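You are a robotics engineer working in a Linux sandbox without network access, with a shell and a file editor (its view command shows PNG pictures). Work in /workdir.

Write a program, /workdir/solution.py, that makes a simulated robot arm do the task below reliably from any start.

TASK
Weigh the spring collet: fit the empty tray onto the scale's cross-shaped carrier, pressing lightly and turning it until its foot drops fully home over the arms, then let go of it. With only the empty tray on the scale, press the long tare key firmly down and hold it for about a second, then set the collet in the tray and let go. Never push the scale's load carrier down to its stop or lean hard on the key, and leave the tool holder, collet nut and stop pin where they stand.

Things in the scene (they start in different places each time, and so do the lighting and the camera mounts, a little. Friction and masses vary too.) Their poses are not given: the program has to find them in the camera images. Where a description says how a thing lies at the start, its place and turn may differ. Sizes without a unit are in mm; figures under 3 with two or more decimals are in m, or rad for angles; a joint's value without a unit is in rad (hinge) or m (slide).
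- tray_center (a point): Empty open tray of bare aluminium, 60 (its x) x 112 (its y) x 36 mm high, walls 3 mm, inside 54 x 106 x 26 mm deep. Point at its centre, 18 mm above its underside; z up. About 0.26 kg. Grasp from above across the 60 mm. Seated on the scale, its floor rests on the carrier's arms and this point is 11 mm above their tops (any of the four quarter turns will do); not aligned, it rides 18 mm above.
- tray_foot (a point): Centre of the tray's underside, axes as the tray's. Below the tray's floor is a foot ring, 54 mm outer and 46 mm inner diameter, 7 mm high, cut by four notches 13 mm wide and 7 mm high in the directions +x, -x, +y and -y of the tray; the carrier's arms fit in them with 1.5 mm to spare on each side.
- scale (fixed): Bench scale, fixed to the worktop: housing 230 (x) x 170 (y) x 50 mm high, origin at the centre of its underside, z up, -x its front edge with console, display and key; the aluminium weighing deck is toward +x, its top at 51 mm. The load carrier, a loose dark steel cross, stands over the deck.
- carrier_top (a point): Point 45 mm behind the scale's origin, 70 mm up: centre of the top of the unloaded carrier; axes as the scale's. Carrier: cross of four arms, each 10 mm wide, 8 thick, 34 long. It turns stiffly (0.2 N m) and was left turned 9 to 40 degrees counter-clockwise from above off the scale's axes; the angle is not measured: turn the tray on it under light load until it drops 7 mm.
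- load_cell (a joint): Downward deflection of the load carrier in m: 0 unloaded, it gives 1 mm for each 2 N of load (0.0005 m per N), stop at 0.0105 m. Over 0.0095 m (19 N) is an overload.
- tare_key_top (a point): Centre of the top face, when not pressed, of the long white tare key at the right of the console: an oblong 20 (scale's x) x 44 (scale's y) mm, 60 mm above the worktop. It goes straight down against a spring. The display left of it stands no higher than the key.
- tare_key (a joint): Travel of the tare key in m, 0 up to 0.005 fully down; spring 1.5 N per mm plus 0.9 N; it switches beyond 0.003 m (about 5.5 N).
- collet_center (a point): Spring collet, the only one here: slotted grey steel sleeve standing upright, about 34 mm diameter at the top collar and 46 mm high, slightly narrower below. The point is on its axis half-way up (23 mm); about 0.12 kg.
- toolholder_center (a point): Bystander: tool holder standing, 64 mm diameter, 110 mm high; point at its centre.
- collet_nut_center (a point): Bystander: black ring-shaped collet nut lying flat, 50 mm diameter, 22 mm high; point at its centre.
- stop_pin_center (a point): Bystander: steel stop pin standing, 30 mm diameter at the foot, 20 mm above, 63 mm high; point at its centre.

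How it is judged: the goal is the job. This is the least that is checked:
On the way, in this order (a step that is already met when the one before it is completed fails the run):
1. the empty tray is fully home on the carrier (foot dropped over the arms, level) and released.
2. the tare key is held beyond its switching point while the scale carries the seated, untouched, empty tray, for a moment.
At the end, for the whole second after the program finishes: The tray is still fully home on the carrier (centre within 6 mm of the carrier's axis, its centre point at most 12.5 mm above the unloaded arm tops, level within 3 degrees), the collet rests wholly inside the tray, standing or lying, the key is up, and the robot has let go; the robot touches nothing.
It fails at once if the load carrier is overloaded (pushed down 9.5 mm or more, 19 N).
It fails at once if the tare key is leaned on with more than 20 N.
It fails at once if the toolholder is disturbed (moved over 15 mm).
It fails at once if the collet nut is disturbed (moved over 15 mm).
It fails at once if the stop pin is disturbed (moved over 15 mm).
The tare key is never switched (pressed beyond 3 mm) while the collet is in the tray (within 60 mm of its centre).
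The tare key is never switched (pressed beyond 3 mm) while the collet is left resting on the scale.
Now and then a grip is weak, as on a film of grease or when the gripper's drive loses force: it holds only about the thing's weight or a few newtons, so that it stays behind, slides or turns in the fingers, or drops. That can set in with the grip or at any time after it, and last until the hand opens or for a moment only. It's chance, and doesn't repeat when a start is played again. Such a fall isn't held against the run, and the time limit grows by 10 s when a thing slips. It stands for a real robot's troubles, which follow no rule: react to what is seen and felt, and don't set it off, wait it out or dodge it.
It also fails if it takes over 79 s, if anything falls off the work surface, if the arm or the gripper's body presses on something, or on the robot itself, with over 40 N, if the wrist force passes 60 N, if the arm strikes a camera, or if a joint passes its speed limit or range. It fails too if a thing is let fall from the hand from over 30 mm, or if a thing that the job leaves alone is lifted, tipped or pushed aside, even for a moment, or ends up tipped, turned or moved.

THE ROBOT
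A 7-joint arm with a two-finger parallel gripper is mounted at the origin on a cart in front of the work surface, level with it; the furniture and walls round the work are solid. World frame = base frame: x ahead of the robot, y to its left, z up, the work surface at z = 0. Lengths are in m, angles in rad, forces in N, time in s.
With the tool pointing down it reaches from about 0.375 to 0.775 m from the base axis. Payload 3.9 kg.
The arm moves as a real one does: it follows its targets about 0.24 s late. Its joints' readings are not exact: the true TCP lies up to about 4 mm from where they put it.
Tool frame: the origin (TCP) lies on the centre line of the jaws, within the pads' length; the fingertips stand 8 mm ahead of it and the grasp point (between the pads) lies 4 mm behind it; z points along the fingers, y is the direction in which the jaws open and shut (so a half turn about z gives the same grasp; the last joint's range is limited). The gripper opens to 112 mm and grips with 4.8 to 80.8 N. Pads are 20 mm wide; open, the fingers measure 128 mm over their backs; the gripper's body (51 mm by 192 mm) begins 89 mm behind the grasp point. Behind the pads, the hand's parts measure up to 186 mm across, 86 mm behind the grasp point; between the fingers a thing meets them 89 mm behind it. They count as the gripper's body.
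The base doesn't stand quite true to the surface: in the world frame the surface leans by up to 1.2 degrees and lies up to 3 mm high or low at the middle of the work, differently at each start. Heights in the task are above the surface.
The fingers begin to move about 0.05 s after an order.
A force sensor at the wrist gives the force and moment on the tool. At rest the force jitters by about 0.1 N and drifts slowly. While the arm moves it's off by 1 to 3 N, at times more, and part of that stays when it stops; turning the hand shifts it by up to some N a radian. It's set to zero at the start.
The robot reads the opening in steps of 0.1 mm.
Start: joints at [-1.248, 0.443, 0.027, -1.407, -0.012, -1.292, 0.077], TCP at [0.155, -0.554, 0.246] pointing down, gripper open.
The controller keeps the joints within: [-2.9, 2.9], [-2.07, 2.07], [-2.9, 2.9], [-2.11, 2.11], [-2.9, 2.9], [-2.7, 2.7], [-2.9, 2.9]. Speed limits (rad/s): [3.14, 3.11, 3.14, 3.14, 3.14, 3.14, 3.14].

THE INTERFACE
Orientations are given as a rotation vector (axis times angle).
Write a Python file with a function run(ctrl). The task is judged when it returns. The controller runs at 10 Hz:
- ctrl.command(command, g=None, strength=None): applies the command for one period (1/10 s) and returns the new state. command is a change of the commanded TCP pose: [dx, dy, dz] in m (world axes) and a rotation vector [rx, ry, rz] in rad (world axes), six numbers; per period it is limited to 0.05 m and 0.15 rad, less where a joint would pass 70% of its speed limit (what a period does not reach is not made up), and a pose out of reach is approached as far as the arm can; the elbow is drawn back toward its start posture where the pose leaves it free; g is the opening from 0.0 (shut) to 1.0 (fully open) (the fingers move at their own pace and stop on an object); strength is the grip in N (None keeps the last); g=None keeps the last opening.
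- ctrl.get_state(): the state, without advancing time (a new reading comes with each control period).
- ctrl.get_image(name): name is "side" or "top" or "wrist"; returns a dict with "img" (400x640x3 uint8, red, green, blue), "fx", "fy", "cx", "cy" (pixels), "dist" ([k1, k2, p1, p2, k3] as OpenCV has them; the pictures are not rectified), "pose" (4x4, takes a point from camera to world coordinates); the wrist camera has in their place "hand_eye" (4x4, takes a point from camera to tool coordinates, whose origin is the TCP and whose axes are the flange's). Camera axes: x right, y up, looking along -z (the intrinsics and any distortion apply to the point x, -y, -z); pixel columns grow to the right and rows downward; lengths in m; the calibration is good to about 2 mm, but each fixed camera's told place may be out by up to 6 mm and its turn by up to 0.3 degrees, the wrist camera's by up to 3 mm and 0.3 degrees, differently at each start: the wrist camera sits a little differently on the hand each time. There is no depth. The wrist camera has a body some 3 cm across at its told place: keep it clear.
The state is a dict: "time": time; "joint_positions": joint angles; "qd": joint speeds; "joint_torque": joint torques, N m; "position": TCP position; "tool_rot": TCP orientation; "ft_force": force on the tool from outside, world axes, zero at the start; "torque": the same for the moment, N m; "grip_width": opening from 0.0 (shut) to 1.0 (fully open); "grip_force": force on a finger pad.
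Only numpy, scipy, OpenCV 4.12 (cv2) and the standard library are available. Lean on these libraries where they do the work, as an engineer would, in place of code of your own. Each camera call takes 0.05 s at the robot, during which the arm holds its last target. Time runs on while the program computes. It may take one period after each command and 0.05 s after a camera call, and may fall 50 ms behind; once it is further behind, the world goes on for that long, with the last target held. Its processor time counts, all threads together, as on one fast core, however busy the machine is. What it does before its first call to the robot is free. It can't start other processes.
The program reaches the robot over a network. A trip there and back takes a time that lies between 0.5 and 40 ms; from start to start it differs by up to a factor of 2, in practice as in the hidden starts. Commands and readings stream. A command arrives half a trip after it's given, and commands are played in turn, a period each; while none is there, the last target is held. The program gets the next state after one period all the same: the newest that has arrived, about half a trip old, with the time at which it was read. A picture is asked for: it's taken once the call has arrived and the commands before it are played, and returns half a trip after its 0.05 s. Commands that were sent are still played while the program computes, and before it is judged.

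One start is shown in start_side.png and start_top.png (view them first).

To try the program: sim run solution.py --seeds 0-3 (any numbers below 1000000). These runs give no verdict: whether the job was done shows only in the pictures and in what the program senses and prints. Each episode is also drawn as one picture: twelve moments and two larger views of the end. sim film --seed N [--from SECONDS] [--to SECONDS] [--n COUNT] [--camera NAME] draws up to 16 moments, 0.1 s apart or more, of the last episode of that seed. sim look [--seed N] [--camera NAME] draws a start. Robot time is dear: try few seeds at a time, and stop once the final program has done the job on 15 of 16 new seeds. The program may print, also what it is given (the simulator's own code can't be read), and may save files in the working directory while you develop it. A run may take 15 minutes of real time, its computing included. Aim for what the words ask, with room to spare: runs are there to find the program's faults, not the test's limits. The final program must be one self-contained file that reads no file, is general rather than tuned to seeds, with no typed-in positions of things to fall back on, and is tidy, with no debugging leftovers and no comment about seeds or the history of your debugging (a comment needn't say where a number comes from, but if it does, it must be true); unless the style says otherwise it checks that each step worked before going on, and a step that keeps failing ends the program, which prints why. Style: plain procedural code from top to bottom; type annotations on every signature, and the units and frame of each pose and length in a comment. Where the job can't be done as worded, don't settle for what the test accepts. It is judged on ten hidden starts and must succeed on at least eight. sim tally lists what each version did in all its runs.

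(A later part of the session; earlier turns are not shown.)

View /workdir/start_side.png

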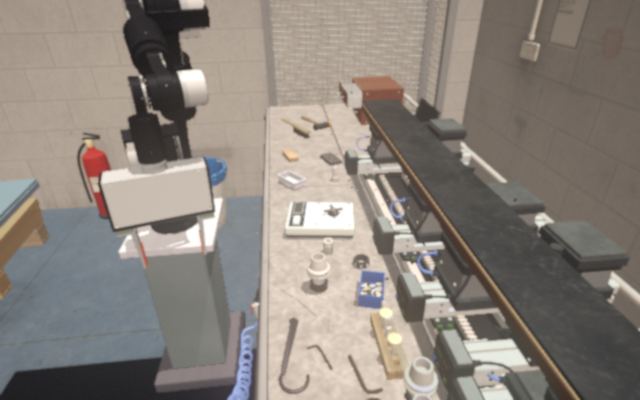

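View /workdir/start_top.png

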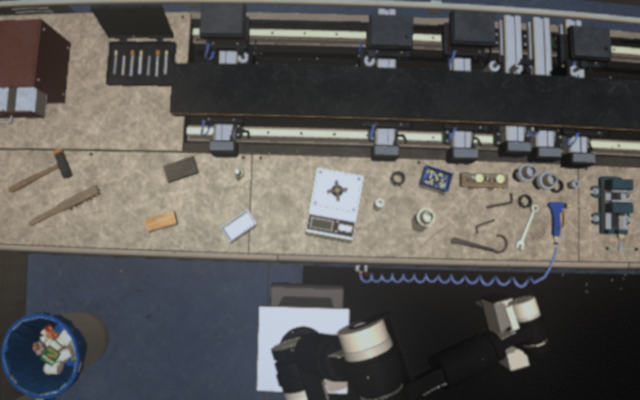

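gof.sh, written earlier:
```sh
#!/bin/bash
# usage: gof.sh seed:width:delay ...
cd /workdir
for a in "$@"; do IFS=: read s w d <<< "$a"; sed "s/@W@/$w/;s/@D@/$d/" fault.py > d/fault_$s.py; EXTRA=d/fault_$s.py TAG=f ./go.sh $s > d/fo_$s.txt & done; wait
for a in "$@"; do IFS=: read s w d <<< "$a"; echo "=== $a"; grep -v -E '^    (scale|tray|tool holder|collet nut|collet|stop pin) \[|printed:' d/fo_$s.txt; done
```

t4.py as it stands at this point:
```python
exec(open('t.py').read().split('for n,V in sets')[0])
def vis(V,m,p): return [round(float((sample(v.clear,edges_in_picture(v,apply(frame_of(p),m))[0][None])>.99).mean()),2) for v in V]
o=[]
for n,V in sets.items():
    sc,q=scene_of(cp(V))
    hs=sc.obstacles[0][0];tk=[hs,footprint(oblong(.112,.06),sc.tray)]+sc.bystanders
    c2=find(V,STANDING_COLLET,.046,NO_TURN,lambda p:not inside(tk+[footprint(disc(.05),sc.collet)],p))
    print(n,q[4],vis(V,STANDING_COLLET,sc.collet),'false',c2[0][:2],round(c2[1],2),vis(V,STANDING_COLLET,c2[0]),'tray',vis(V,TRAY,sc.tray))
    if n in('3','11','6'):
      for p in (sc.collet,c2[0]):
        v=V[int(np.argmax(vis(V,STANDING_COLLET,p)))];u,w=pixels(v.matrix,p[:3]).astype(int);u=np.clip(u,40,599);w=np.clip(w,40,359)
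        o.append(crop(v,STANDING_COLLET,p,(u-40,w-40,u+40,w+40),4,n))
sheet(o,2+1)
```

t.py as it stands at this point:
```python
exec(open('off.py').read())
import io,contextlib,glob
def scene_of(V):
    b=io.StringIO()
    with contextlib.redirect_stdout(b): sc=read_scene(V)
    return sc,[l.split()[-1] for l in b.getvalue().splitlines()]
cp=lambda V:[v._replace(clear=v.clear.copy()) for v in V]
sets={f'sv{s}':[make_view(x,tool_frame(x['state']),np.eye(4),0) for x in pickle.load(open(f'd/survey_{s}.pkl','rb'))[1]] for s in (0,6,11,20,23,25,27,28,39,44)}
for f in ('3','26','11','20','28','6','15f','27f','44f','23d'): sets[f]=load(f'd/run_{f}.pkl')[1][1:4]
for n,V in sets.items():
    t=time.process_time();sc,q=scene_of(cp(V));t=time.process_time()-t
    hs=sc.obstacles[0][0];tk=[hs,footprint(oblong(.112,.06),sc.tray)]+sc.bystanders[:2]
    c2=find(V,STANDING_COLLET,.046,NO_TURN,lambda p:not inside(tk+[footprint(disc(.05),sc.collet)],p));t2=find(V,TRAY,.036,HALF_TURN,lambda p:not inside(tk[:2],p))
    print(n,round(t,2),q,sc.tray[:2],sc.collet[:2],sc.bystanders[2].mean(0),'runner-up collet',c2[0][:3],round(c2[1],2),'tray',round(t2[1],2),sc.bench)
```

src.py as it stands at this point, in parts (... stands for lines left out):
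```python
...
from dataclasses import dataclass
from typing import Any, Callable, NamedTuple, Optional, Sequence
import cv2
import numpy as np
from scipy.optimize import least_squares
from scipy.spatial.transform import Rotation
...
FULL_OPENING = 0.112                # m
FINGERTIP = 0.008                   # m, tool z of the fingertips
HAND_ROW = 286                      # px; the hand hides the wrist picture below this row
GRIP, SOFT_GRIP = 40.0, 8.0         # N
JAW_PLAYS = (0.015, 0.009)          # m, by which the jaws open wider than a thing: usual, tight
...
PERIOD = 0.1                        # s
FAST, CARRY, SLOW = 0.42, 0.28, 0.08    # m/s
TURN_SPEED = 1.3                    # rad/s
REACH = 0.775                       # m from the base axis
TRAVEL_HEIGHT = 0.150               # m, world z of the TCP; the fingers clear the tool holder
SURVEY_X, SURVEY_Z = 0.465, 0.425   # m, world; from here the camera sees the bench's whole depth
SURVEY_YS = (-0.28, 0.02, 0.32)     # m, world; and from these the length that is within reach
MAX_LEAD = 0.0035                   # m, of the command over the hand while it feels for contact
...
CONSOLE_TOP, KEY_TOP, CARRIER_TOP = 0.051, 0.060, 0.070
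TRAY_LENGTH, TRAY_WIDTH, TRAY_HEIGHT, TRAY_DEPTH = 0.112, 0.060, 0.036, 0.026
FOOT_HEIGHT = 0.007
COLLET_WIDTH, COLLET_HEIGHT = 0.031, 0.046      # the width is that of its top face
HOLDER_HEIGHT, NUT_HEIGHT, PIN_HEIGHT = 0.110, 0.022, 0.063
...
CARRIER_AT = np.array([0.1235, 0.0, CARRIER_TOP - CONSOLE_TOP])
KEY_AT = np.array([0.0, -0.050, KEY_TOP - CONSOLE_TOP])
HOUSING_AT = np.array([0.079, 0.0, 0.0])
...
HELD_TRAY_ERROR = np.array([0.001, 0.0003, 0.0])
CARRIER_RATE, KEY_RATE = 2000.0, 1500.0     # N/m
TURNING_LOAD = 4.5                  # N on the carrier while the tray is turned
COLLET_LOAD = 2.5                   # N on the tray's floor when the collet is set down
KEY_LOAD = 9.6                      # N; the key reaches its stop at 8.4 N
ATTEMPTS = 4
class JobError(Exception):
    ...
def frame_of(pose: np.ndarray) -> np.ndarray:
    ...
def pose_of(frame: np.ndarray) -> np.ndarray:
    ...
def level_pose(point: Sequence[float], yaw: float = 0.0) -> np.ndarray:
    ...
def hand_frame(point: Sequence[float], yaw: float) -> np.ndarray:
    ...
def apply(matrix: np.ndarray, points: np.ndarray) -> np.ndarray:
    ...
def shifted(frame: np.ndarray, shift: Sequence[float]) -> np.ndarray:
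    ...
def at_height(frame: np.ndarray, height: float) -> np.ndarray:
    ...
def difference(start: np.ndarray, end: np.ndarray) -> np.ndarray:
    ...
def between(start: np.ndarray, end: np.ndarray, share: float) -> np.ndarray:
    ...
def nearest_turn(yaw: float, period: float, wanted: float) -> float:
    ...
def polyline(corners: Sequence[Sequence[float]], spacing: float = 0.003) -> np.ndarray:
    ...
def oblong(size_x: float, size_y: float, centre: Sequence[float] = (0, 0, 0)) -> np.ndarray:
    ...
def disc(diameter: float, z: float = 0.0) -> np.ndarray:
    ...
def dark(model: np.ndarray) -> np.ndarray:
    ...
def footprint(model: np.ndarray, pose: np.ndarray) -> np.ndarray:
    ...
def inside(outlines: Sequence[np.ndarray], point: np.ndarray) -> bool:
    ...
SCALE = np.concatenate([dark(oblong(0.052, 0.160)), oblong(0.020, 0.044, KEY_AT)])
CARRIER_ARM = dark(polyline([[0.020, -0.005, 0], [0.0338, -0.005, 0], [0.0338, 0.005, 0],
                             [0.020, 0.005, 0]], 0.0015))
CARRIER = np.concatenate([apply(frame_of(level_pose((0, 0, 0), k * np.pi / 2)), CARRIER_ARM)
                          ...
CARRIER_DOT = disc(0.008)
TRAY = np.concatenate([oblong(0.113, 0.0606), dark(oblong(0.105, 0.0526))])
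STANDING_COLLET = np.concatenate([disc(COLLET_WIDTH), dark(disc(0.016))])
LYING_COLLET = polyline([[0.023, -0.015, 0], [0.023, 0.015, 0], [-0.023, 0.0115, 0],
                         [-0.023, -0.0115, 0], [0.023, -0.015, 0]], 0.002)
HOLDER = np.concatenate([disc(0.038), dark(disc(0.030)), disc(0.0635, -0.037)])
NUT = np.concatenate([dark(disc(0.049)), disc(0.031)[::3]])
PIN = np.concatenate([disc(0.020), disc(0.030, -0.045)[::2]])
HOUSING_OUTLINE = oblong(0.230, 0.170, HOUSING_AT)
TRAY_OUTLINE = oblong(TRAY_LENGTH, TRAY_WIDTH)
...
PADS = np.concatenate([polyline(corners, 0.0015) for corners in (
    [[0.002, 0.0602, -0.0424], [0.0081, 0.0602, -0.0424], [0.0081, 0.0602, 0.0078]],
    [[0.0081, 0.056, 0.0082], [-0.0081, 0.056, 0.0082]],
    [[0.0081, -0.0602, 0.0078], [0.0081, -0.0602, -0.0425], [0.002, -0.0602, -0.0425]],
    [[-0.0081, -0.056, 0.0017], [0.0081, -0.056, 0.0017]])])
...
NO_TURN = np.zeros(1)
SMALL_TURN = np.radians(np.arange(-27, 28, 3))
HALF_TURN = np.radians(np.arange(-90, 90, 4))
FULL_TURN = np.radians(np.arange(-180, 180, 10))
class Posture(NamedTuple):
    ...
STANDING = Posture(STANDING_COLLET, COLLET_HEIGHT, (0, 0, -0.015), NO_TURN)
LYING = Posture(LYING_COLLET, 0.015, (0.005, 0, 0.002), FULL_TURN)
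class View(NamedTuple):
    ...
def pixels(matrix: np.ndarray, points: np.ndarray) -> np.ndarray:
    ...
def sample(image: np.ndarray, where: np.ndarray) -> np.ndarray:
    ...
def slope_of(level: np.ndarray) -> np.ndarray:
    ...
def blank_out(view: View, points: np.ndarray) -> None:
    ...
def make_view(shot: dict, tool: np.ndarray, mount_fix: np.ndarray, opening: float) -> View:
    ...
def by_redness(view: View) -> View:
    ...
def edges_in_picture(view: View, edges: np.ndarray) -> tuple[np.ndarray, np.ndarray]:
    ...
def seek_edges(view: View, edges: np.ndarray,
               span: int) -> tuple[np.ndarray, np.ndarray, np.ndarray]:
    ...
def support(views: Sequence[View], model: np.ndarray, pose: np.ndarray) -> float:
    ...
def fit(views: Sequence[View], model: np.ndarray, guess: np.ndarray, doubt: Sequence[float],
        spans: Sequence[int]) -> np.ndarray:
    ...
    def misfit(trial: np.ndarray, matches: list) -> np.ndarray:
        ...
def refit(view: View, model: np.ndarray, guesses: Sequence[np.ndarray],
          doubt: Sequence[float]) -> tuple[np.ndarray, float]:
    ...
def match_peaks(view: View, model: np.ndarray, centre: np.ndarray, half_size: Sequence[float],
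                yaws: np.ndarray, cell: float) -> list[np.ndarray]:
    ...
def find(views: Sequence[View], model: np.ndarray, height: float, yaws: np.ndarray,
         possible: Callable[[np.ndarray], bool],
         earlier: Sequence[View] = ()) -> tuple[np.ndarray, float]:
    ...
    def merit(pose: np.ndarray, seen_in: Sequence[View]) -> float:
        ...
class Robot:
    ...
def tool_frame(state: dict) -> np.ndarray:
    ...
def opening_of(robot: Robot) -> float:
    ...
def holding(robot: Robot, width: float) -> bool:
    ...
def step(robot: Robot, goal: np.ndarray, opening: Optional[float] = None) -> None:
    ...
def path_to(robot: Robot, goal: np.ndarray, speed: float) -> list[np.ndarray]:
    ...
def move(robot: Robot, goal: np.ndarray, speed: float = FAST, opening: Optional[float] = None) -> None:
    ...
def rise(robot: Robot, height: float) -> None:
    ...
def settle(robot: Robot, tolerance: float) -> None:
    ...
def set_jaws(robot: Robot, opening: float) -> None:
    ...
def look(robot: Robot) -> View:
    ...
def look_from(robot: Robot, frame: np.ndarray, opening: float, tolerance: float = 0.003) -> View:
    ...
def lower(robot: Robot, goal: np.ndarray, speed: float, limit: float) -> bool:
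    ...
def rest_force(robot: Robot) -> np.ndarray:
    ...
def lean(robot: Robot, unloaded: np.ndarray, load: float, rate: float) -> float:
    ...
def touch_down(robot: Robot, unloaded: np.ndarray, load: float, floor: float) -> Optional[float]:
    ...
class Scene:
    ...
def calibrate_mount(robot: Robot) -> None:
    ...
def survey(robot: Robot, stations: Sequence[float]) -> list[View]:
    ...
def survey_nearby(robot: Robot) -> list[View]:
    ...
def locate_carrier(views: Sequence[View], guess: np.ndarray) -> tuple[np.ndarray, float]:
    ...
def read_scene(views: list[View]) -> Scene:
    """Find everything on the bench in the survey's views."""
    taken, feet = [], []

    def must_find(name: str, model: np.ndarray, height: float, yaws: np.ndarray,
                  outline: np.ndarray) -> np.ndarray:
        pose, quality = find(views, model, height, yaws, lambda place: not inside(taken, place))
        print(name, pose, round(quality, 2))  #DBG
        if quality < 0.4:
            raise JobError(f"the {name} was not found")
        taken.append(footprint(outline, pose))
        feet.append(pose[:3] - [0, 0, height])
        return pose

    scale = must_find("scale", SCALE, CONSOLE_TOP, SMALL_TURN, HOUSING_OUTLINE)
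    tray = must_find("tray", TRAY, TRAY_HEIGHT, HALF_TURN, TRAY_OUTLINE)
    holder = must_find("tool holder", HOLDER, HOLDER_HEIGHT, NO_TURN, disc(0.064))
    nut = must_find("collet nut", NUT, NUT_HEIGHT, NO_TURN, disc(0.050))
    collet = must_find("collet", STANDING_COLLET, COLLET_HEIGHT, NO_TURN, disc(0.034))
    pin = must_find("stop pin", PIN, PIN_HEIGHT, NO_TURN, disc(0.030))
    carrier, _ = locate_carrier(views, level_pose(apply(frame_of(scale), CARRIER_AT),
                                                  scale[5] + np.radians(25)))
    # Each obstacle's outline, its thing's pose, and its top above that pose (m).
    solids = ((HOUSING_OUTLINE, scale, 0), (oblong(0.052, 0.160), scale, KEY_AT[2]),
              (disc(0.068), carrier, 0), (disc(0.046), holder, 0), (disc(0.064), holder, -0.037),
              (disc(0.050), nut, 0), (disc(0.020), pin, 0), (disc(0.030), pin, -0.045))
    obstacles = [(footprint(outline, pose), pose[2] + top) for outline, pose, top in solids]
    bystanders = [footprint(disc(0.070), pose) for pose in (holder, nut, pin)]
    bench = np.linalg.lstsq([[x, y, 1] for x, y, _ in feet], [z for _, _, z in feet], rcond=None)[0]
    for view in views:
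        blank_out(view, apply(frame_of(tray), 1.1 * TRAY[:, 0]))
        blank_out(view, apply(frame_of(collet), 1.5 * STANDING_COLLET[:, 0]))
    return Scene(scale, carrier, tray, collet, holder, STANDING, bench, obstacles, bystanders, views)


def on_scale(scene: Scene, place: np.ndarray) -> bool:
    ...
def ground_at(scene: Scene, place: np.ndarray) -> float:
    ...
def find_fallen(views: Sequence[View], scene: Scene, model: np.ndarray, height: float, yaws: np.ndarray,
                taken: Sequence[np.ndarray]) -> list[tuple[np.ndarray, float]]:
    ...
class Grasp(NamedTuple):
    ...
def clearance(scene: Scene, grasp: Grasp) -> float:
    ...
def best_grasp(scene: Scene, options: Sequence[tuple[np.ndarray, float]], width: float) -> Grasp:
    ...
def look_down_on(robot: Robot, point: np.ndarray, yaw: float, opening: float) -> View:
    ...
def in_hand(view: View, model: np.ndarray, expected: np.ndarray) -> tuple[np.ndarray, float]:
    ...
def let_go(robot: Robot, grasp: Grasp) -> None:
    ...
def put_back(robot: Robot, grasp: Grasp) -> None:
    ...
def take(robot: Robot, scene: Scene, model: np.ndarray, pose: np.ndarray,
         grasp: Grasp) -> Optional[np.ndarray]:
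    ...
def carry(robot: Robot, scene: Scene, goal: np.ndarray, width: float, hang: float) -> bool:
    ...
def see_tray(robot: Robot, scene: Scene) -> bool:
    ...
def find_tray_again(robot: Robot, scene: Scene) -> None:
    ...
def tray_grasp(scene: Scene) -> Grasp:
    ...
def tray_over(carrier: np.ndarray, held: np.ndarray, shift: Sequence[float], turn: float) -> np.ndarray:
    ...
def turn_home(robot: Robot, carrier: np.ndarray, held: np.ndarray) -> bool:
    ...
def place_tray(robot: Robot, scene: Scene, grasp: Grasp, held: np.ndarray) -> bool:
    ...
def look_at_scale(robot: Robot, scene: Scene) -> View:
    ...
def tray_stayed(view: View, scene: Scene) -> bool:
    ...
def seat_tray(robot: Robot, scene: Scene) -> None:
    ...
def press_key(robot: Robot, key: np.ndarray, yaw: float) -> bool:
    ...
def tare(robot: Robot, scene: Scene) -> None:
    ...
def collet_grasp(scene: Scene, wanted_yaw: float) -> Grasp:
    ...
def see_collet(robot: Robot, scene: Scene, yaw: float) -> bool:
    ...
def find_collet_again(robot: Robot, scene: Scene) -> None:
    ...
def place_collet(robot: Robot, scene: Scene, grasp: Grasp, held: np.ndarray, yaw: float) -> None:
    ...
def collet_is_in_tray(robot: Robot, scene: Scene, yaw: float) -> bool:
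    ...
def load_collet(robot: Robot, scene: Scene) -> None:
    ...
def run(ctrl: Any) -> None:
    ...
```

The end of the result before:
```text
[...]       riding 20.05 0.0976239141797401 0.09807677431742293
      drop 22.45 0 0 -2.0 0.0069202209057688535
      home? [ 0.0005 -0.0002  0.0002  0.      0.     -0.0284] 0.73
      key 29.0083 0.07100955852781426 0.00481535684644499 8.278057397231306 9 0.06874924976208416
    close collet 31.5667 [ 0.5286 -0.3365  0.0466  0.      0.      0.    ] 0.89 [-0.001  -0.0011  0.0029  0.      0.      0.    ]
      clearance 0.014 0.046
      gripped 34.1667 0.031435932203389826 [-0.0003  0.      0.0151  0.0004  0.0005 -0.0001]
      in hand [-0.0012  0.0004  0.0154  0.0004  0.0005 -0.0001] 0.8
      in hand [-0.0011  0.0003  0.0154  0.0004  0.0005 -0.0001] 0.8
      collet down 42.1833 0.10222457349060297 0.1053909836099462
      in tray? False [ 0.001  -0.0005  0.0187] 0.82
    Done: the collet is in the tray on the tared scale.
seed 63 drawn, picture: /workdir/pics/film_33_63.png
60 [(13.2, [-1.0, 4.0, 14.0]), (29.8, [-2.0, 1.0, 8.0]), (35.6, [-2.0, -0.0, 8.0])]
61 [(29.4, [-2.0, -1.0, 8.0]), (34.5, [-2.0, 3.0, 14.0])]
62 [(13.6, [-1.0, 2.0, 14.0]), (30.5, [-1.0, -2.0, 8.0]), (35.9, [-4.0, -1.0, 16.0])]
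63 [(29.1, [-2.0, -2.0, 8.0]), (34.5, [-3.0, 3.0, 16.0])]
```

```bash
cd /workdir && cat > t4.py <<'E'
exec(open('t.py').read().split('for n,V in sets')[0])
for f in ('60','61','62','63'): sets[f]=load(f'd/run_{f}.pkl')[1][1:4]
for n,V in sets.items():
    sc,q=scene_of(cp(V))
    near=lambda c:(lambda p:np.linalg.norm(p-c)<.03)
    a=find(V,STANDING_COLLET,.046,NO_TURN,near(sc.bystanders[2].mean(0)));b=find(V,PIN,.063,NO_TURN,near(sc.collet[:2]))
    print(n,'collet',q[4],'pin',q[5],'collet model on pin',round(a[1],2),round(a[0][2]-ground_at(sc,a[0][:2]),4),'pin model on collet',round(b[1],2),'true z',round(sc.collet[2]-ground_at(sc,sc.collet[:2]),4))
E
python3 t4.py
```

View /workdir/pics/film_32_62.png

```text
sv0 collet 0.84 pin 0.73 collet model on pin 0.56 0.0236 pin model on collet 0.25 true z 0.0469
sv6 collet 0.85 pin 0.66 collet model on pin 0.56 0.0242 pin model on collet 0.29 true z 0.0464
sv11 collet 0.93 pin 0.77 collet model on pin 0.35 0.0479 pin model on collet 0.18 true z 0.0471
sv20 collet 0.87 pin 0.73 collet model on pin 0.35 0.0458 pin model on collet 0.12 true z 0.0462
sv23 collet 0.93 pin 0.77 collet model on pin 0.57 0.0266 pin model on collet 0.33 true z 0.0456
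sv25 collet 0.93 pin 0.79 collet model on pin 0.42 0.0416 pin model on collet 0.18 true z 0.0465
sv27 collet 0.84 pin 0.68 collet model on pin 0.59 0.0236 pin model on collet 0.36 true z 0.0454
sv28 collet 0.8 pin 0.72 collet model on pin 0.39 0.042 pin model on collet 0.24 true z 0.0463
sv39 collet 0.87 pin 0.68 collet model on pin 0.61 0.0246 pin model on collet 0.31 true z 0.0464
sv44 collet 0.92 pin 0.78 collet model on pin 0.43 0.0451 pin model on collet 0.14 true z 0.0467
3 collet 0.69 pin 0.7 collet model on pin 0.54 0.0261 pin model on collet 0.25 true z 0.0469
26 collet 0.83 pin 0.78 collet model on pin 0.39 0.0434 pin model on collet 0.21 true z 0.046
11 collet 0.94 pin 0.77 collet model on pin 0.48 0.0321 pin model on collet 0.0 true z 0.0478
20 collet 0.87 pin 0.73 collet model on pin 0.43 0.0486 pin model on collet 0.12 true z 0.0465
28 collet 0.85 pin 0.65 collet model on pin 0.53 0.0255 pin model on collet 0.31 true z 0.0468
6 collet 0.86 pin 0.69 collet model on pin 0.54 0.0269 pin model on collet 0.33 true z 0.0469
15f collet 0.85 pin 0.64 collet model on pin 0.56 0.0279 pin model on collet 0.32 true z 0.0457
27f collet 0.82 pin 0.67 collet model on pin 0.6 0.0239 pin model on collet 0.36 true z 0.0465
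44f collet 0.92 pin 0.79 collet model on pin 0.43 0.0473 pin model on collet 0.0 true z 0.0465
23d collet 0.9 pin 0.79 collet model on pin 0.57 0.0309 pin model on collet 0.16 true z 0.0464
60 collet 0.95 pin 0.75 collet model on pin 0.58 0.0284 pin model on collet 0.36 true z 0.0464
61 collet 0.74 pin 0.7 collet model on pin 0.55 0.0288 pin model on collet 0.38 true z 0.0475
62 collet 0.82 pin 0.59 collet model on pin 0.3 0.0454 pin model on collet 0.33 true z 0.0444
63 collet 0.89 pin 0.68 collet model on pin 0.57 0.0254 pin model on collet 0.3 true z 0.0467
```

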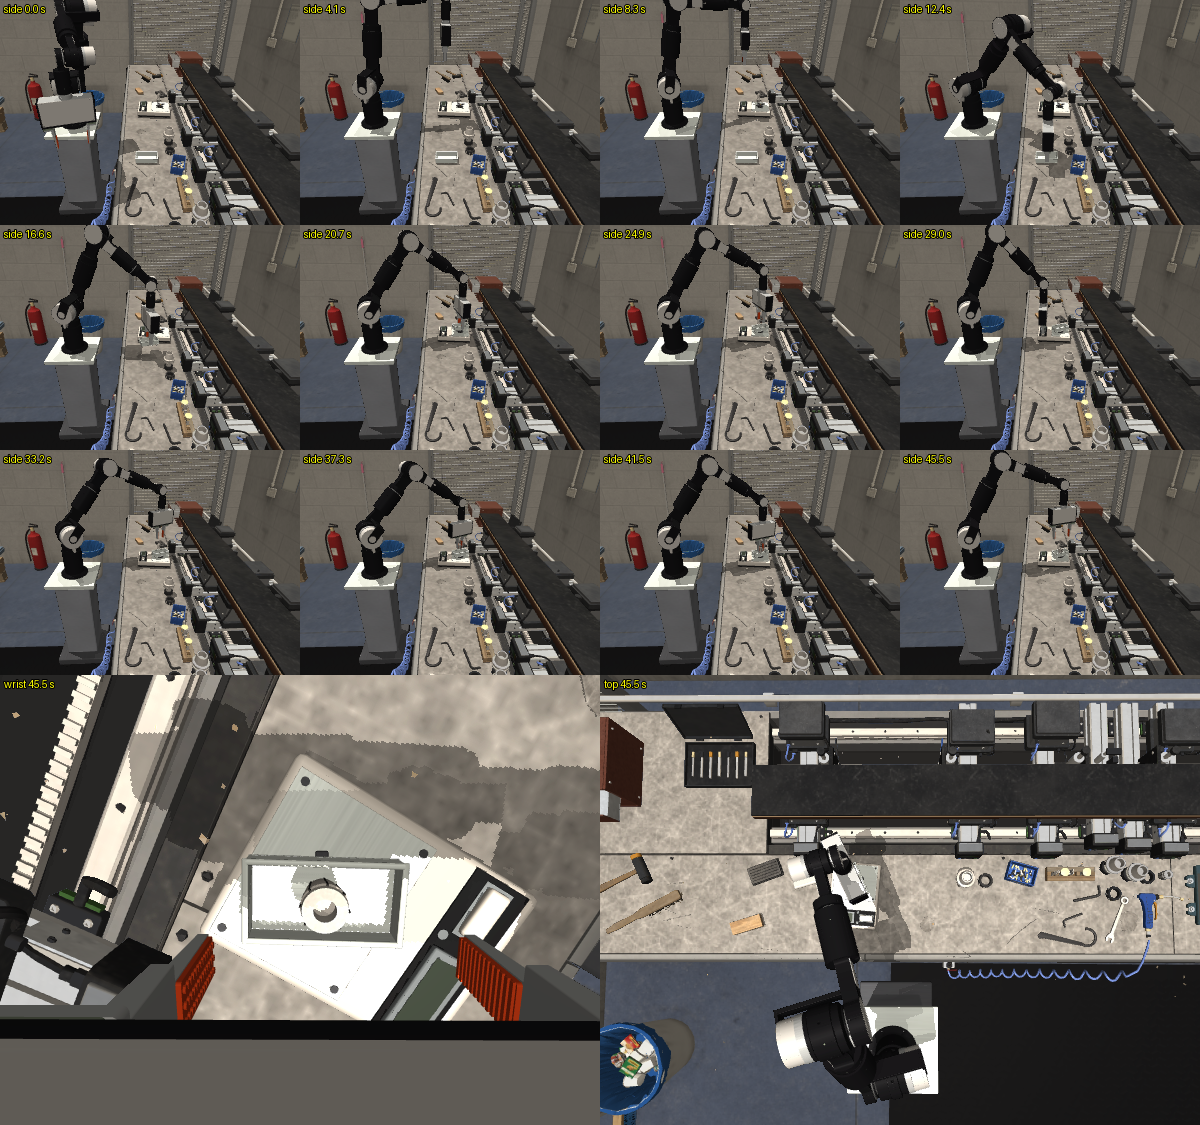

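```bash
cd /workdir && python3 - <<'E'
s=open('src.py').read()
a='''    collet = must_find("collet", STANDING_COLLET, COLLET_HEIGHT, NO_TURN, disc(0.034))
'''
b='''    pin = must_find("stop pin", PIN, PIN_HEIGHT, NO_TURN, disc(0.030))
'''
assert a+b in s
open('src.py','w').write(s.replace(a+b,b+a))
import pickle,numpy as np
for f in (60,61,62,63):
    l,_=pickle.load(open(f'd/run_{f}.pkl','rb'))
    k=[x for x in l if 25<x['time']<31.5 and x['grip_width']<.05]
    z=np.array([x['ft_force'][2] for x in k]);print(f,(z>5.5).sum(),z[z>2].round(1))
E
./gof.sh 60:31:1.6 61:31:2.6 62:60:1.3 63:60:2.6
```

```text
60 13 [2.4 3.8 5.1 6.1 6.8 7.2 7.4 7.6 7.8 7.9 8.  8.  8.  8.  8.  7.4 3.1]
61 14 [3.1 4.3 5.1 6.2 6.9 7.4 7.7 7.9 8.  8.1 8.1 8.1 8.2 8.3 8.4 8.4 7.9 3.7]
62 14 [2.3 3.6 4.7 5.8 6.8 7.4 7.7 7.8 7.9 8.1 8.1 8.  8.1 8.  8.1 8.2 7.8 4.1]
63 13 [2.6 3.6 5.  6.  7.1 7.4 7.7 7.9 8.1 8.1 8.2 8.3 8.3 8.4 8.3 8.3 3.9]
=== 60:31:1.6
seed 60: ran (49.13 s, 1.97 s of it while the program computed)
  peaks (forces smoothed over 0.04 s; joint_speed as a share of its limit): {'wrist_N': 17.23, 'joint_speed': 0.42}
    close tray 10.5667 [ 0.3683 -0.3801  0.0363  0.      0.     -0.4032] 0.93
      clearance 0.1164 0.075
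      gripped 13.2667 0.059910508474576275 [-0.0004  0.      0.0134 -0.0001  0.0012  0.0003]
      in hand [-0.0009  0.0006  0.0119 -0.0001  0.0012  0.0033] 0.75
      in hand [-0.001   0.0006  0.0105 -0.0001  0.0012 -0.0025] 0.74
      carrier 17.675 [0.5364 0.0375 0.0693 0.     0.     0.8109] 0.91 [-0.0003 -0.0017  0.0018  0.      0.     -0.0024]
      riding 20.875 0.09464407883016766 0.0948111268022428
      drop 23.475 0 0 0.0 0.006990417120687806
      home? [-0.0011  0.0015  0.0013  0.      0.      0.0021] 0.82
      key 30.2333 0.06727031600748422 0.004838441895273458 8.13997152903558 9 0.06495054898280234
    close collet 32.9833 [0.5018 0.2535 0.0461 0.     0.     0.    ] 0.91 [ 0.0006 -0.0011 -0.0041  0.      0.      0.    ]
      clearance 0.0623 0.046
      gripped 35.7833 0.030410847457627118 [-0.      0.      0.0147  0.0001  0.0013  0.0001]
      in hand [-0.0005  0.0005 -0.0027  0.0001  0.0013  0.0001] 0.63
    The grip is weak, or the thing did not come up squarely with the hand.
      gf 11.447332065172304
    close collet 40.1917 [ 0.503   0.2544  0.0457  0.      0.     -0.3491] 0.91 [ 0.0012  0.0009 -0.0004  0.      0.      0.    ]
      clearance 0.0624 0.046
      gripped 42.8917 0.030410847457627118 [-0.0001  0.      0.0144 -0.0002  0.0016 -0.    ]
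      in hand [ 0.0002  0.0006  0.0138 -0.0002  0.0016 -0.    ] 0.76
    FAULT at 45.65 [0.5213 0.1406 0.1517]
      in hand [ 0.0002  0.0006  0.0138 -0.0002  0.0016 -0.    ] 0.0
      in tray? False [-0.0007 -0.001   0.0201] 0.13
      in tray? False [0.0022 0.0318 0.02  ] 0.26
      in tray? False [0.0094 0.0339 0.02  ] 0.32
      in tray? False [-0.027  -0.0078  0.02  ] 0.18
      in tray? True [-0.0007 -0.003  -0.0082] 0.27
      in tray? True [-0.0355  0.0022 -0.0102] 0.54
    Done: the collet is in the tray on the tared scale.
seed 60 drawn, picture: /workdir/pics/film_35_60.png
=== 61:31:2.6
seed 61: ran (41.77 s, 1.93 s of it while the program computed)
  peaks (forces smoothed over 0.04 s; joint_speed as a share of its limit): {'wrist_N': 14.82, 'joint_speed': 0.43}
    close tray 9.2417 [ 0.4373  0.3737  0.035   0.      0.     -0.5022] 0.85
      clearance 0.0558 0.075
      gripped 11.9417 0.06002440677966102 [ 0.      0.      0.0135  0.0009  0.0012 -0.    ]
      in hand [ 0.0015  0.0006  0.0121  0.0009  0.0012 -0.001 ] 0.74
      in hand [ 0.0014  0.0008  0.0121  0.0009  0.0012 -0.0031] 0.65
      carrier 16.7583 [0.5719 0.134  0.0672 0.     0.     0.468 ] 0.89 [ 0.0005 -0.0022  0.0013  0.      0.     -0.0062]
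      riding 19.9583 0.09179885379976858 0.09111077635614467
      drop 22.3583 0 0 -2.0 0.006946569585290413
      home? [-0.0009 -0.      0.0011  0.      0.     -0.0268] 0.78
      key 29.025 0.06427011336379414 0.0048483530885054665 7.922961493974404 9 0.06256991520580987
    close collet 31.4833 [ 0.4613 -0.2778  0.0382  0.      0.      0.    ] 0.68 [ 0.0003 -0.0015  0.001   0.      0.      0.    ]
      clearance 0.0635 0.046
      gripped 34.1833 0.03120813559322034 [-0.0002  0.      0.015   0.0003  0.0004  0.0001]
      in hand [-0.0005  0.0002  0.0158  0.0003  0.0004  0.0001] 0.7
    FAULT at 37.95 [0.5605 0.0778 0.1522]
      in hand [-0.0005  0.0002  0.0158  0.0003  0.0004  0.0001] 0.0
      in tray? False [-0.0006 -0.      0.02  ] 0.12
      in tray? False [ 0.0192 -0.0023  0.0201] 0.2
      in tray? False [ 0.0166 -0.0191  0.0199] 0.32
      in tray? False [-0.0025 -0.0175  0.0201] 0.24
      in tray? True [-0.0003 -0.0007 -0.0113] 0.41
      in tray? True [ 0.0382 -0.0085 -0.0112] 0.79
      in tray? True [ 0.0294  0.0038 -0.0111] 0.41
      in tray? True [-0.0264 -0.0139 -0.0121] 0.56
    Done: the collet is in the tray on the tared scale.
seed 61 drawn, picture: /workdir/pics/film_37_61.png
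=== 62:60:1.3
seed 62: ran (59.09 s, 3.2 s of it while the program computed)
  peaks (forces smoothed over 0.04 s; joint_speed as a share of its limit): {'wrist_N': 15.99, 'joint_speed': 0.43}
    close tray 10.5 [ 0.4626 -0.3941  0.0445  0.      0.     -0.0464] 0.94
      clearance 0.0702 0.075
      gripped 13.2 0.06002440677966102 [-0.0001  0.      0.0133  0.0002  0.0012 -0.0001]
      in hand [-0.0003  0.0008  0.012   0.0002  0.0012 -0.0043] 0.75
    FAULT at 15.6583 [ 0.4679 -0.337   0.1101]
    The tray fell from the fingers.
      tray again [(array([ 0.4802, -0.2928,  0.0402,  0.    ,  0.    ,  0.069 ]), np.float64(0.75)), (array([ 0.4939,  0.0652,  0.0892,  0.    ,  0.    , -0.088 ]), np.float64(0.18)), (array([ 0.4803, -0.2929,  0.0391, -0.0511,  0.0324,  0.0611]), np.float64(0.65)), (array([ 0.4917,  0.0656,  0.0903,  0.07  , -0.0119, -0.0948]), np.float64(0.07))]
    close tray 23.15 [ 0.4806 -0.2934  0.0432  0.      0.      0.0681] 0.91
      clearance 0.0614 0.075
      gripped 25.85 0.06002440677966102 [-0.0002  0.      0.0132 -0.      0.0018 -0.0005]
      in hand [-0.0004  0.0006  0.0114 -0.      0.0018  0.0005] 0.78
      in hand [-0.0007  0.0003  0.01   -0.      0.0018  0.    ] 0.8
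      carrier 31.475 [0.5879 0.1301 0.0675 0.     0.     0.4393] 0.9 [-0.0003 -0.0018  0.0005  0.      0.     -0.004 ]
      riding 34.875 0.09280860890647047 0.09349025679793446
      drop 37.275 0 0 -2.0 0.006901533258677775
      home? [-0.0006  0.0004  0.0017  0.      0.     -0.0292] 0.71
      key 43.9417 0.06653903757755536 0.004843812578906648 8.04529785825672 9 0.06342028061116739
    close collet 46.5 [0.5966 0.2643 0.0422 0.     0.     0.    ] 0.85 [ 0.0016 -0.0012 -0.0032  0.      0.      0.    ]
      clearance 0.0124 0.046
      gripped 49.2 0.03189152542372881 [-0.0003  0.      0.0149  0.0006  0.0015 -0.    ]
      in hand [-0.0011  0.0004  0.0122  0.0006  0.0015 -0.    ] 0.84
      in hand [-0.0012  0.0003  0.012   0.0006  0.0015 -0.    ] 0.8
      collet down 55.725 0.10168352824388432 0.1045749084280151
      in tray? False [ 0.0006 -0.0006  0.0195] 0.74
    Done: the collet is in the tray on the tared scale.
seed 62 drawn, picture: /workdir/pics/film_34_62.png
=== 63:60:2.6
seed 63: ran (68.08 s, 3.14 s of it while the program computed)
  peaks (forces smoothed over 0.04 s; joint_speed as a share of its limit): {'wrist_N': 8.29, 'joint_speed': 0.47}
    close tray 9.2583 [ 0.4323  0.3383  0.0421  0.      0.     -0.9316] 0.93
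      clearance 0.1304 0.075
      gripped 11.9583 0.059910508474576275 [-0.0003  0.      0.0134  0.0002  0.0014 -0.0001]
      in hand [-0.0001  0.0006  0.0092  0.0002  0.0014  0.0001] 0.82
    FAULT at 15.7167 [0.4871 0.0279 0.1176]
      in hand [ 0.0001 -0.0018 -0.0073  0.0002  0.0014  0.022 ] 0.56
      carrier 16.675 [0.5731 0.0441 0.071  0.     0.     0.2538] 0.89 [-0.0016 -0.0018  0.001   0.      0.      0.0037]
    The tray fell from the fingers.
      tray again [(array([ 0.6228,  0.4348,  0.0387,  0.    ,  0.    , -1.2308]), np.float64(0.12)), (array([0.4886, 0.017 , 0.0919, 0.    , 0.    , 0.2857]), np.float64(0.46)), (array([ 0.6228,  0.4346,  0.0433, -0.1313,  0.0909, -1.2   ]), np.float64(-0.02)), (array([0.4899, 0.0174, 0.0936, 0.1446, 0.0944, 0.2806]), np.float64(0.44))]
    close tray 23.5417 [0.4892 0.0162 0.09   0.     0.     0.2874] 0.69
      clearance 0.0126 0.075
      gripped 26.1417 0.06184677966101696 [ 0.      0.      0.0073  0.0001  0.0017 -0.    ]
      in hand [ 0.0014  0.0001  0.004   0.0001  0.0017 -0.002 ] 0.74
      in hand [ 0.0013  0.0002  0.0035  0.0001  0.0017 -0.0041] 0.72
      carrier 29.2583 [0.5732 0.044  0.0711 0.     0.     0.2543] 0.89 [-0.0014 -0.0019  0.0011  0.      0.      0.0043]
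      riding 33.7583 0.09853515280966736 0.1035891783379807
      drop 37.9583 -1.1 -1.1 0.4 0.000587181856579938
      drop 41.2583 2.1 1.6 0.2 0.001115268951613041
    The tray is not home.
    close tray 44.0167 [0.5744 0.0485 0.1146 0.     0.     0.2271] 0.59
      clearance 0.0226 0.075
      gripped 46.6167 0.06036610169491525 [-0.      0.      0.0134  0.0002  0.0015  0.0004]
      in hand [ 0.0016  0.0007  0.0026  0.0002 -0.1285 -0.0064] 0.62
    The grip is weak, or the thing did not come up squarely with the hand.
      gf 39.737117170479905
    close tray 51.1417 [0.5746 0.0491 0.1117 0.     0.     0.2374] 0.63
      clearance 0.0197 0.075
      gripped 53.7417 0.06070779661016949 [-0.0001  0.      0.0134  0.0004  0.0018  0.0003]
      in hand [0.0006 0.0004 0.0113 0.0004 0.0018 0.0015] 0.53
      in hand [ 0.0009  0.0008  0.0089  0.0004  0.0018 -0.0091] 0.56
      carrier 56.8667 [0.5731 0.044  0.0714 0.     0.     0.2536] 0.9 [-0.0002 -0.0001  0.0003  0.      0.     -0.0007]
      riding 59.9667 0.10150059839535945 0.09844859326902891
    The tray is not home.
    Stopped: the tray could not be brought home on the carrier.
seed 63 drawn, picture: /workdir/pics/film_36_63.png
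```

View /workdir/pics/film_36_63.png

```bash
cd /workdir && cat > t5.py <<'E'
exec(open('off.py').read())
o=[]
for f,idx in (('60f',[-2,-1]),('61f',[-2,-1]),('63f',range(6,19))):
    l,V,fix=load(f'd/run_{f}.pkl')
    for i in idx:
        if i<len(V): o.append(crop(V[i],None,None,(160,40,500,330),1.1,f'{f} {i}'))
sheet(o,4)
E
python3 t5.py
```

View /workdir/m.png

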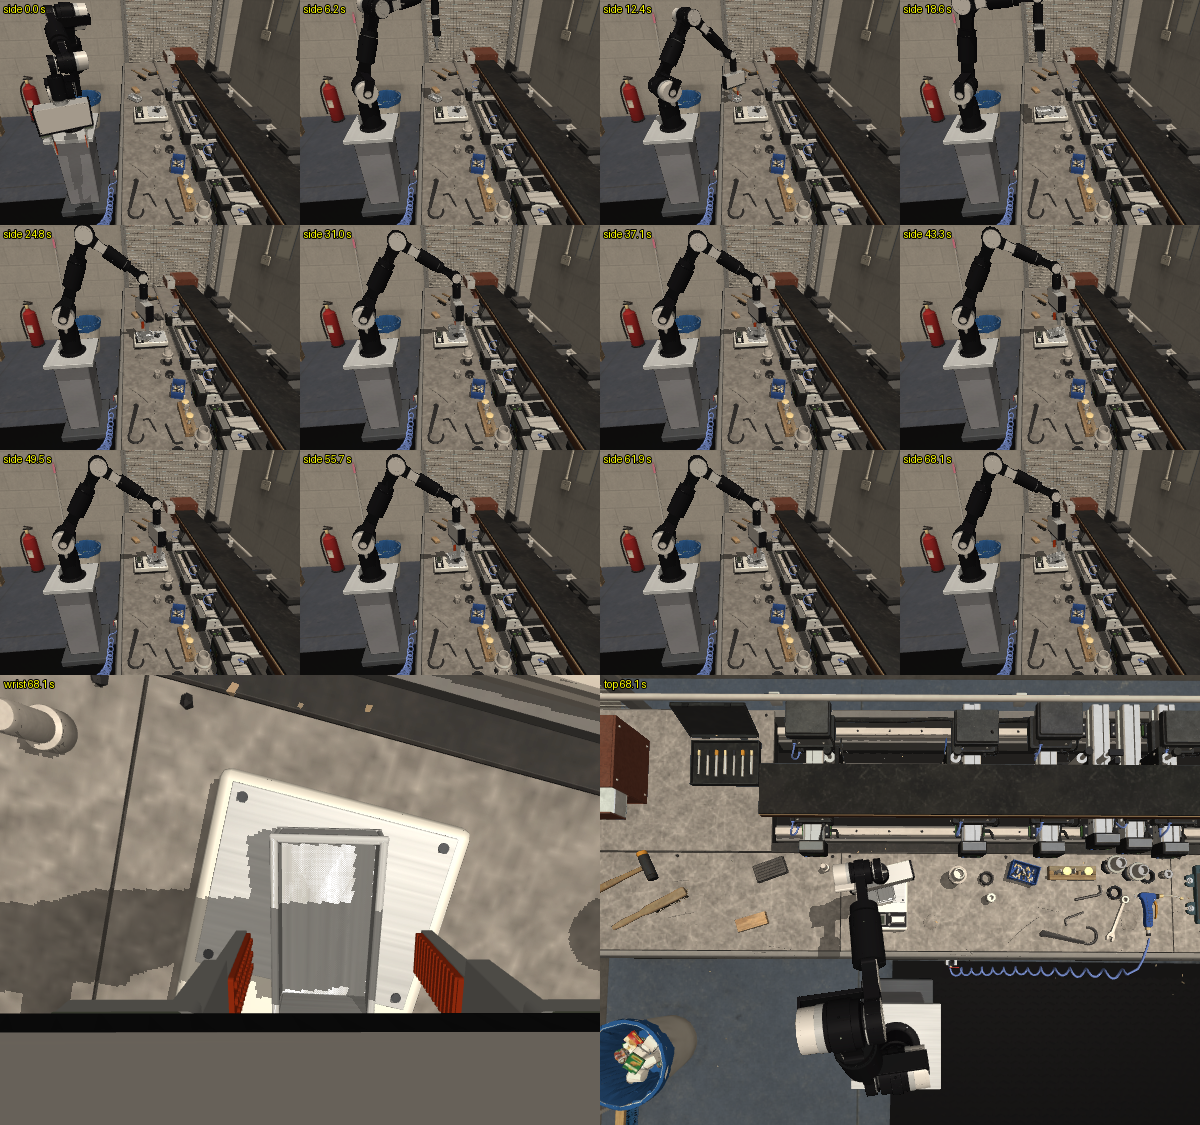

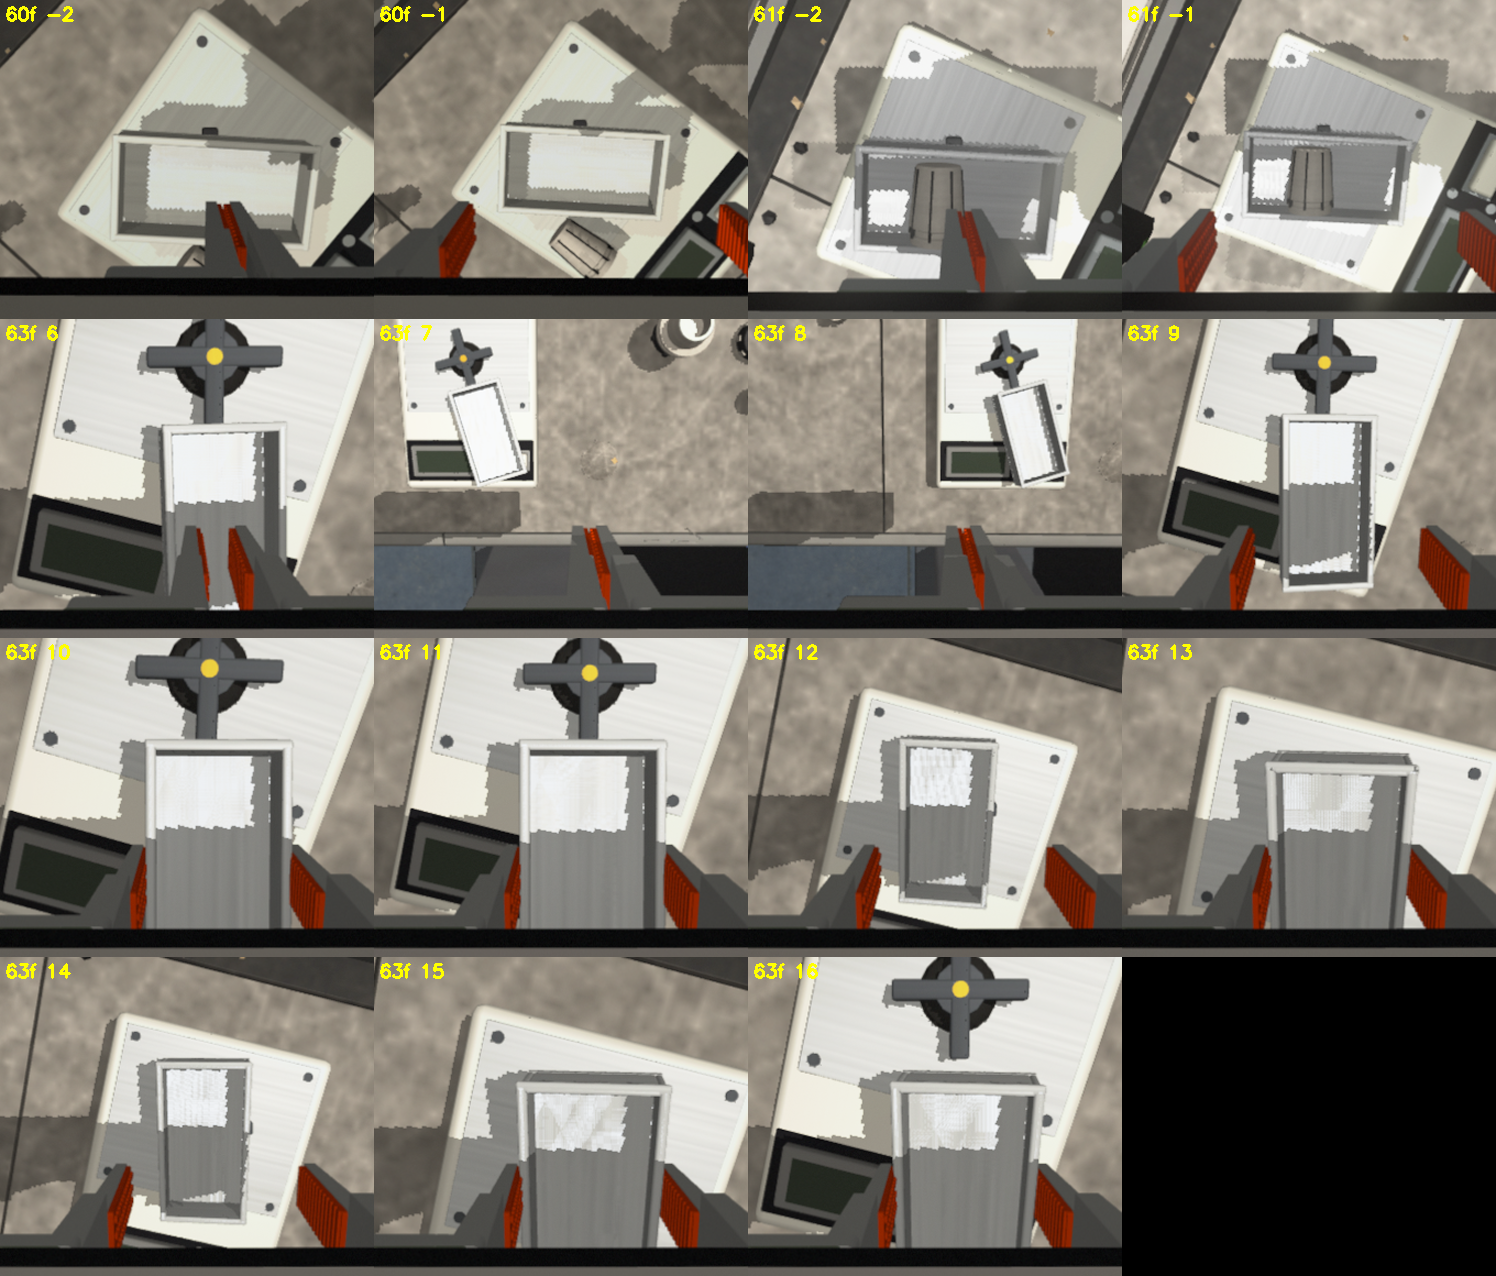

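```bash
cd /workdir && cat > t5.py <<'E'
exec(open('t.py').read().split('sets=')[0])
def slots(view,tray):
    floor=apply(frame_of(tray),oblong(0.096,0.044,(0,0,-0.010))[:,0])
    mask=cv2.fillConvexPoly(np.zeros_like(view.clear),cv2.convexHull(np.round(pixels(view.matrix,floor)).astype(np.int32)),1)*view.clear
    r=view.level/cv2.morphologyEx(view.level,cv2.MORPH_CLOSE,np.ones((5,5)))
    return [round(float((r[mask>0]<t).mean()),4) for t in (.6,.7,.8)],mask,r
o=[]
for f in ('60f','61f','62f','44f','60','61','62','63','3','26','11','20','28','6','15f'):
    l,V,fix=load(f'd/run_{f}.pkl');sc,_=scene_of(V[1:4])
    # carrier from the beside view
    best=None
    for v in V[4:]:
        if .2<v.eye[2]<.29 and abs(np.linalg.norm(v.tool[:2,3]-sc.carrier[:2])-.09)<.006 and v.tool[2,3]<.125: best=locate_carrier([v],sc.carrier)[0]
    if best is None: print(f,'none');continue
    tray=best+[0,0,.029,0,0,0]
    for i,v in enumerate(V):
        d=np.linalg.norm(v.tool[:2,3]-tray[:2])
        if .19<v.tool[2,3]<.26 and d<.1 and i>6:
            a,m,r=slots(v,tray)
            z=[refit(v,TRAY,[tray+[0,0,dz,0,0,0]],(.01,.01,.005,0,0,.1)) for dz in (0,.007)]
            print(f,i,round(d,3),a,[(round(p[2]-tray[2],4),round(q,2)) for p,q in z], round(fit([v],SCALE,sc.scale,(.01,.01,.005,0,0,.05),(6,3,2))[2]+.019-best[2],4) if d>.05 else '')
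E
python3 t5.py | sed 's/np.float[0-9]*//g'
```

```text
60f none
61f none
62f none
44f 7 0.084 [0.0, 0.0, 0.0005] [((0.0029), (0.83)), ((0.0031), (0.82))] -0.0008
44f 13 0.002 [0.0056, 0.0134, 0.0312] [((0.0015), (0.88)), ((0.0018), (0.9))] 
44f 14 0.003 [0.0056, 0.0144, 0.0327] [((0.0015), (0.91)), ((0.0014), (0.91))] 
44f 15 0.003 [0.0063, 0.0164, 0.0318] [((0.001), (0.91)), ((0.0013), (0.91))] 
60 none
61 none
62 none
63 none
3 none
26 none
11 7 0.084 [0.0071, 0.0162, 0.025] [((0.0032), (0.11)), ((0.0082), (0.11))] -0.002
11 11 0.001 [0.0046, 0.0133, 0.0321] [((0.0031), (0.17)), ((0.0099), (0.15))] 
20 7 0.084 [0.0, 0.0001, 0.0003] [((-0.0022), (0.77)), ((0.0038), (0.74))] -0.001
20 11 0.001 [0.0015, 0.006, 0.0159] [((0.0023), (0.88)), ((0.0024), (0.88))] 
28 none
6 7 0.065 [0.0169, 0.0298, 0.0491] [((0.0012), (0.01)), ((0.0079), (0.01))] 0.0009
6 13 0.003 [0.0204, 0.0362, 0.0724] [((0.0041), (0.09)), ((0.0082), (0.08))] 
15f 11 0.086 [0.0, 0.0, 0.0] [((0.0011), (0.67)), ((0.0017), (0.67))] -0.0
15f 15 0.0 [0.0103, 0.0242, 0.0457] [((0.0016), (0.85)), ((0.0018), (0.85))]
```

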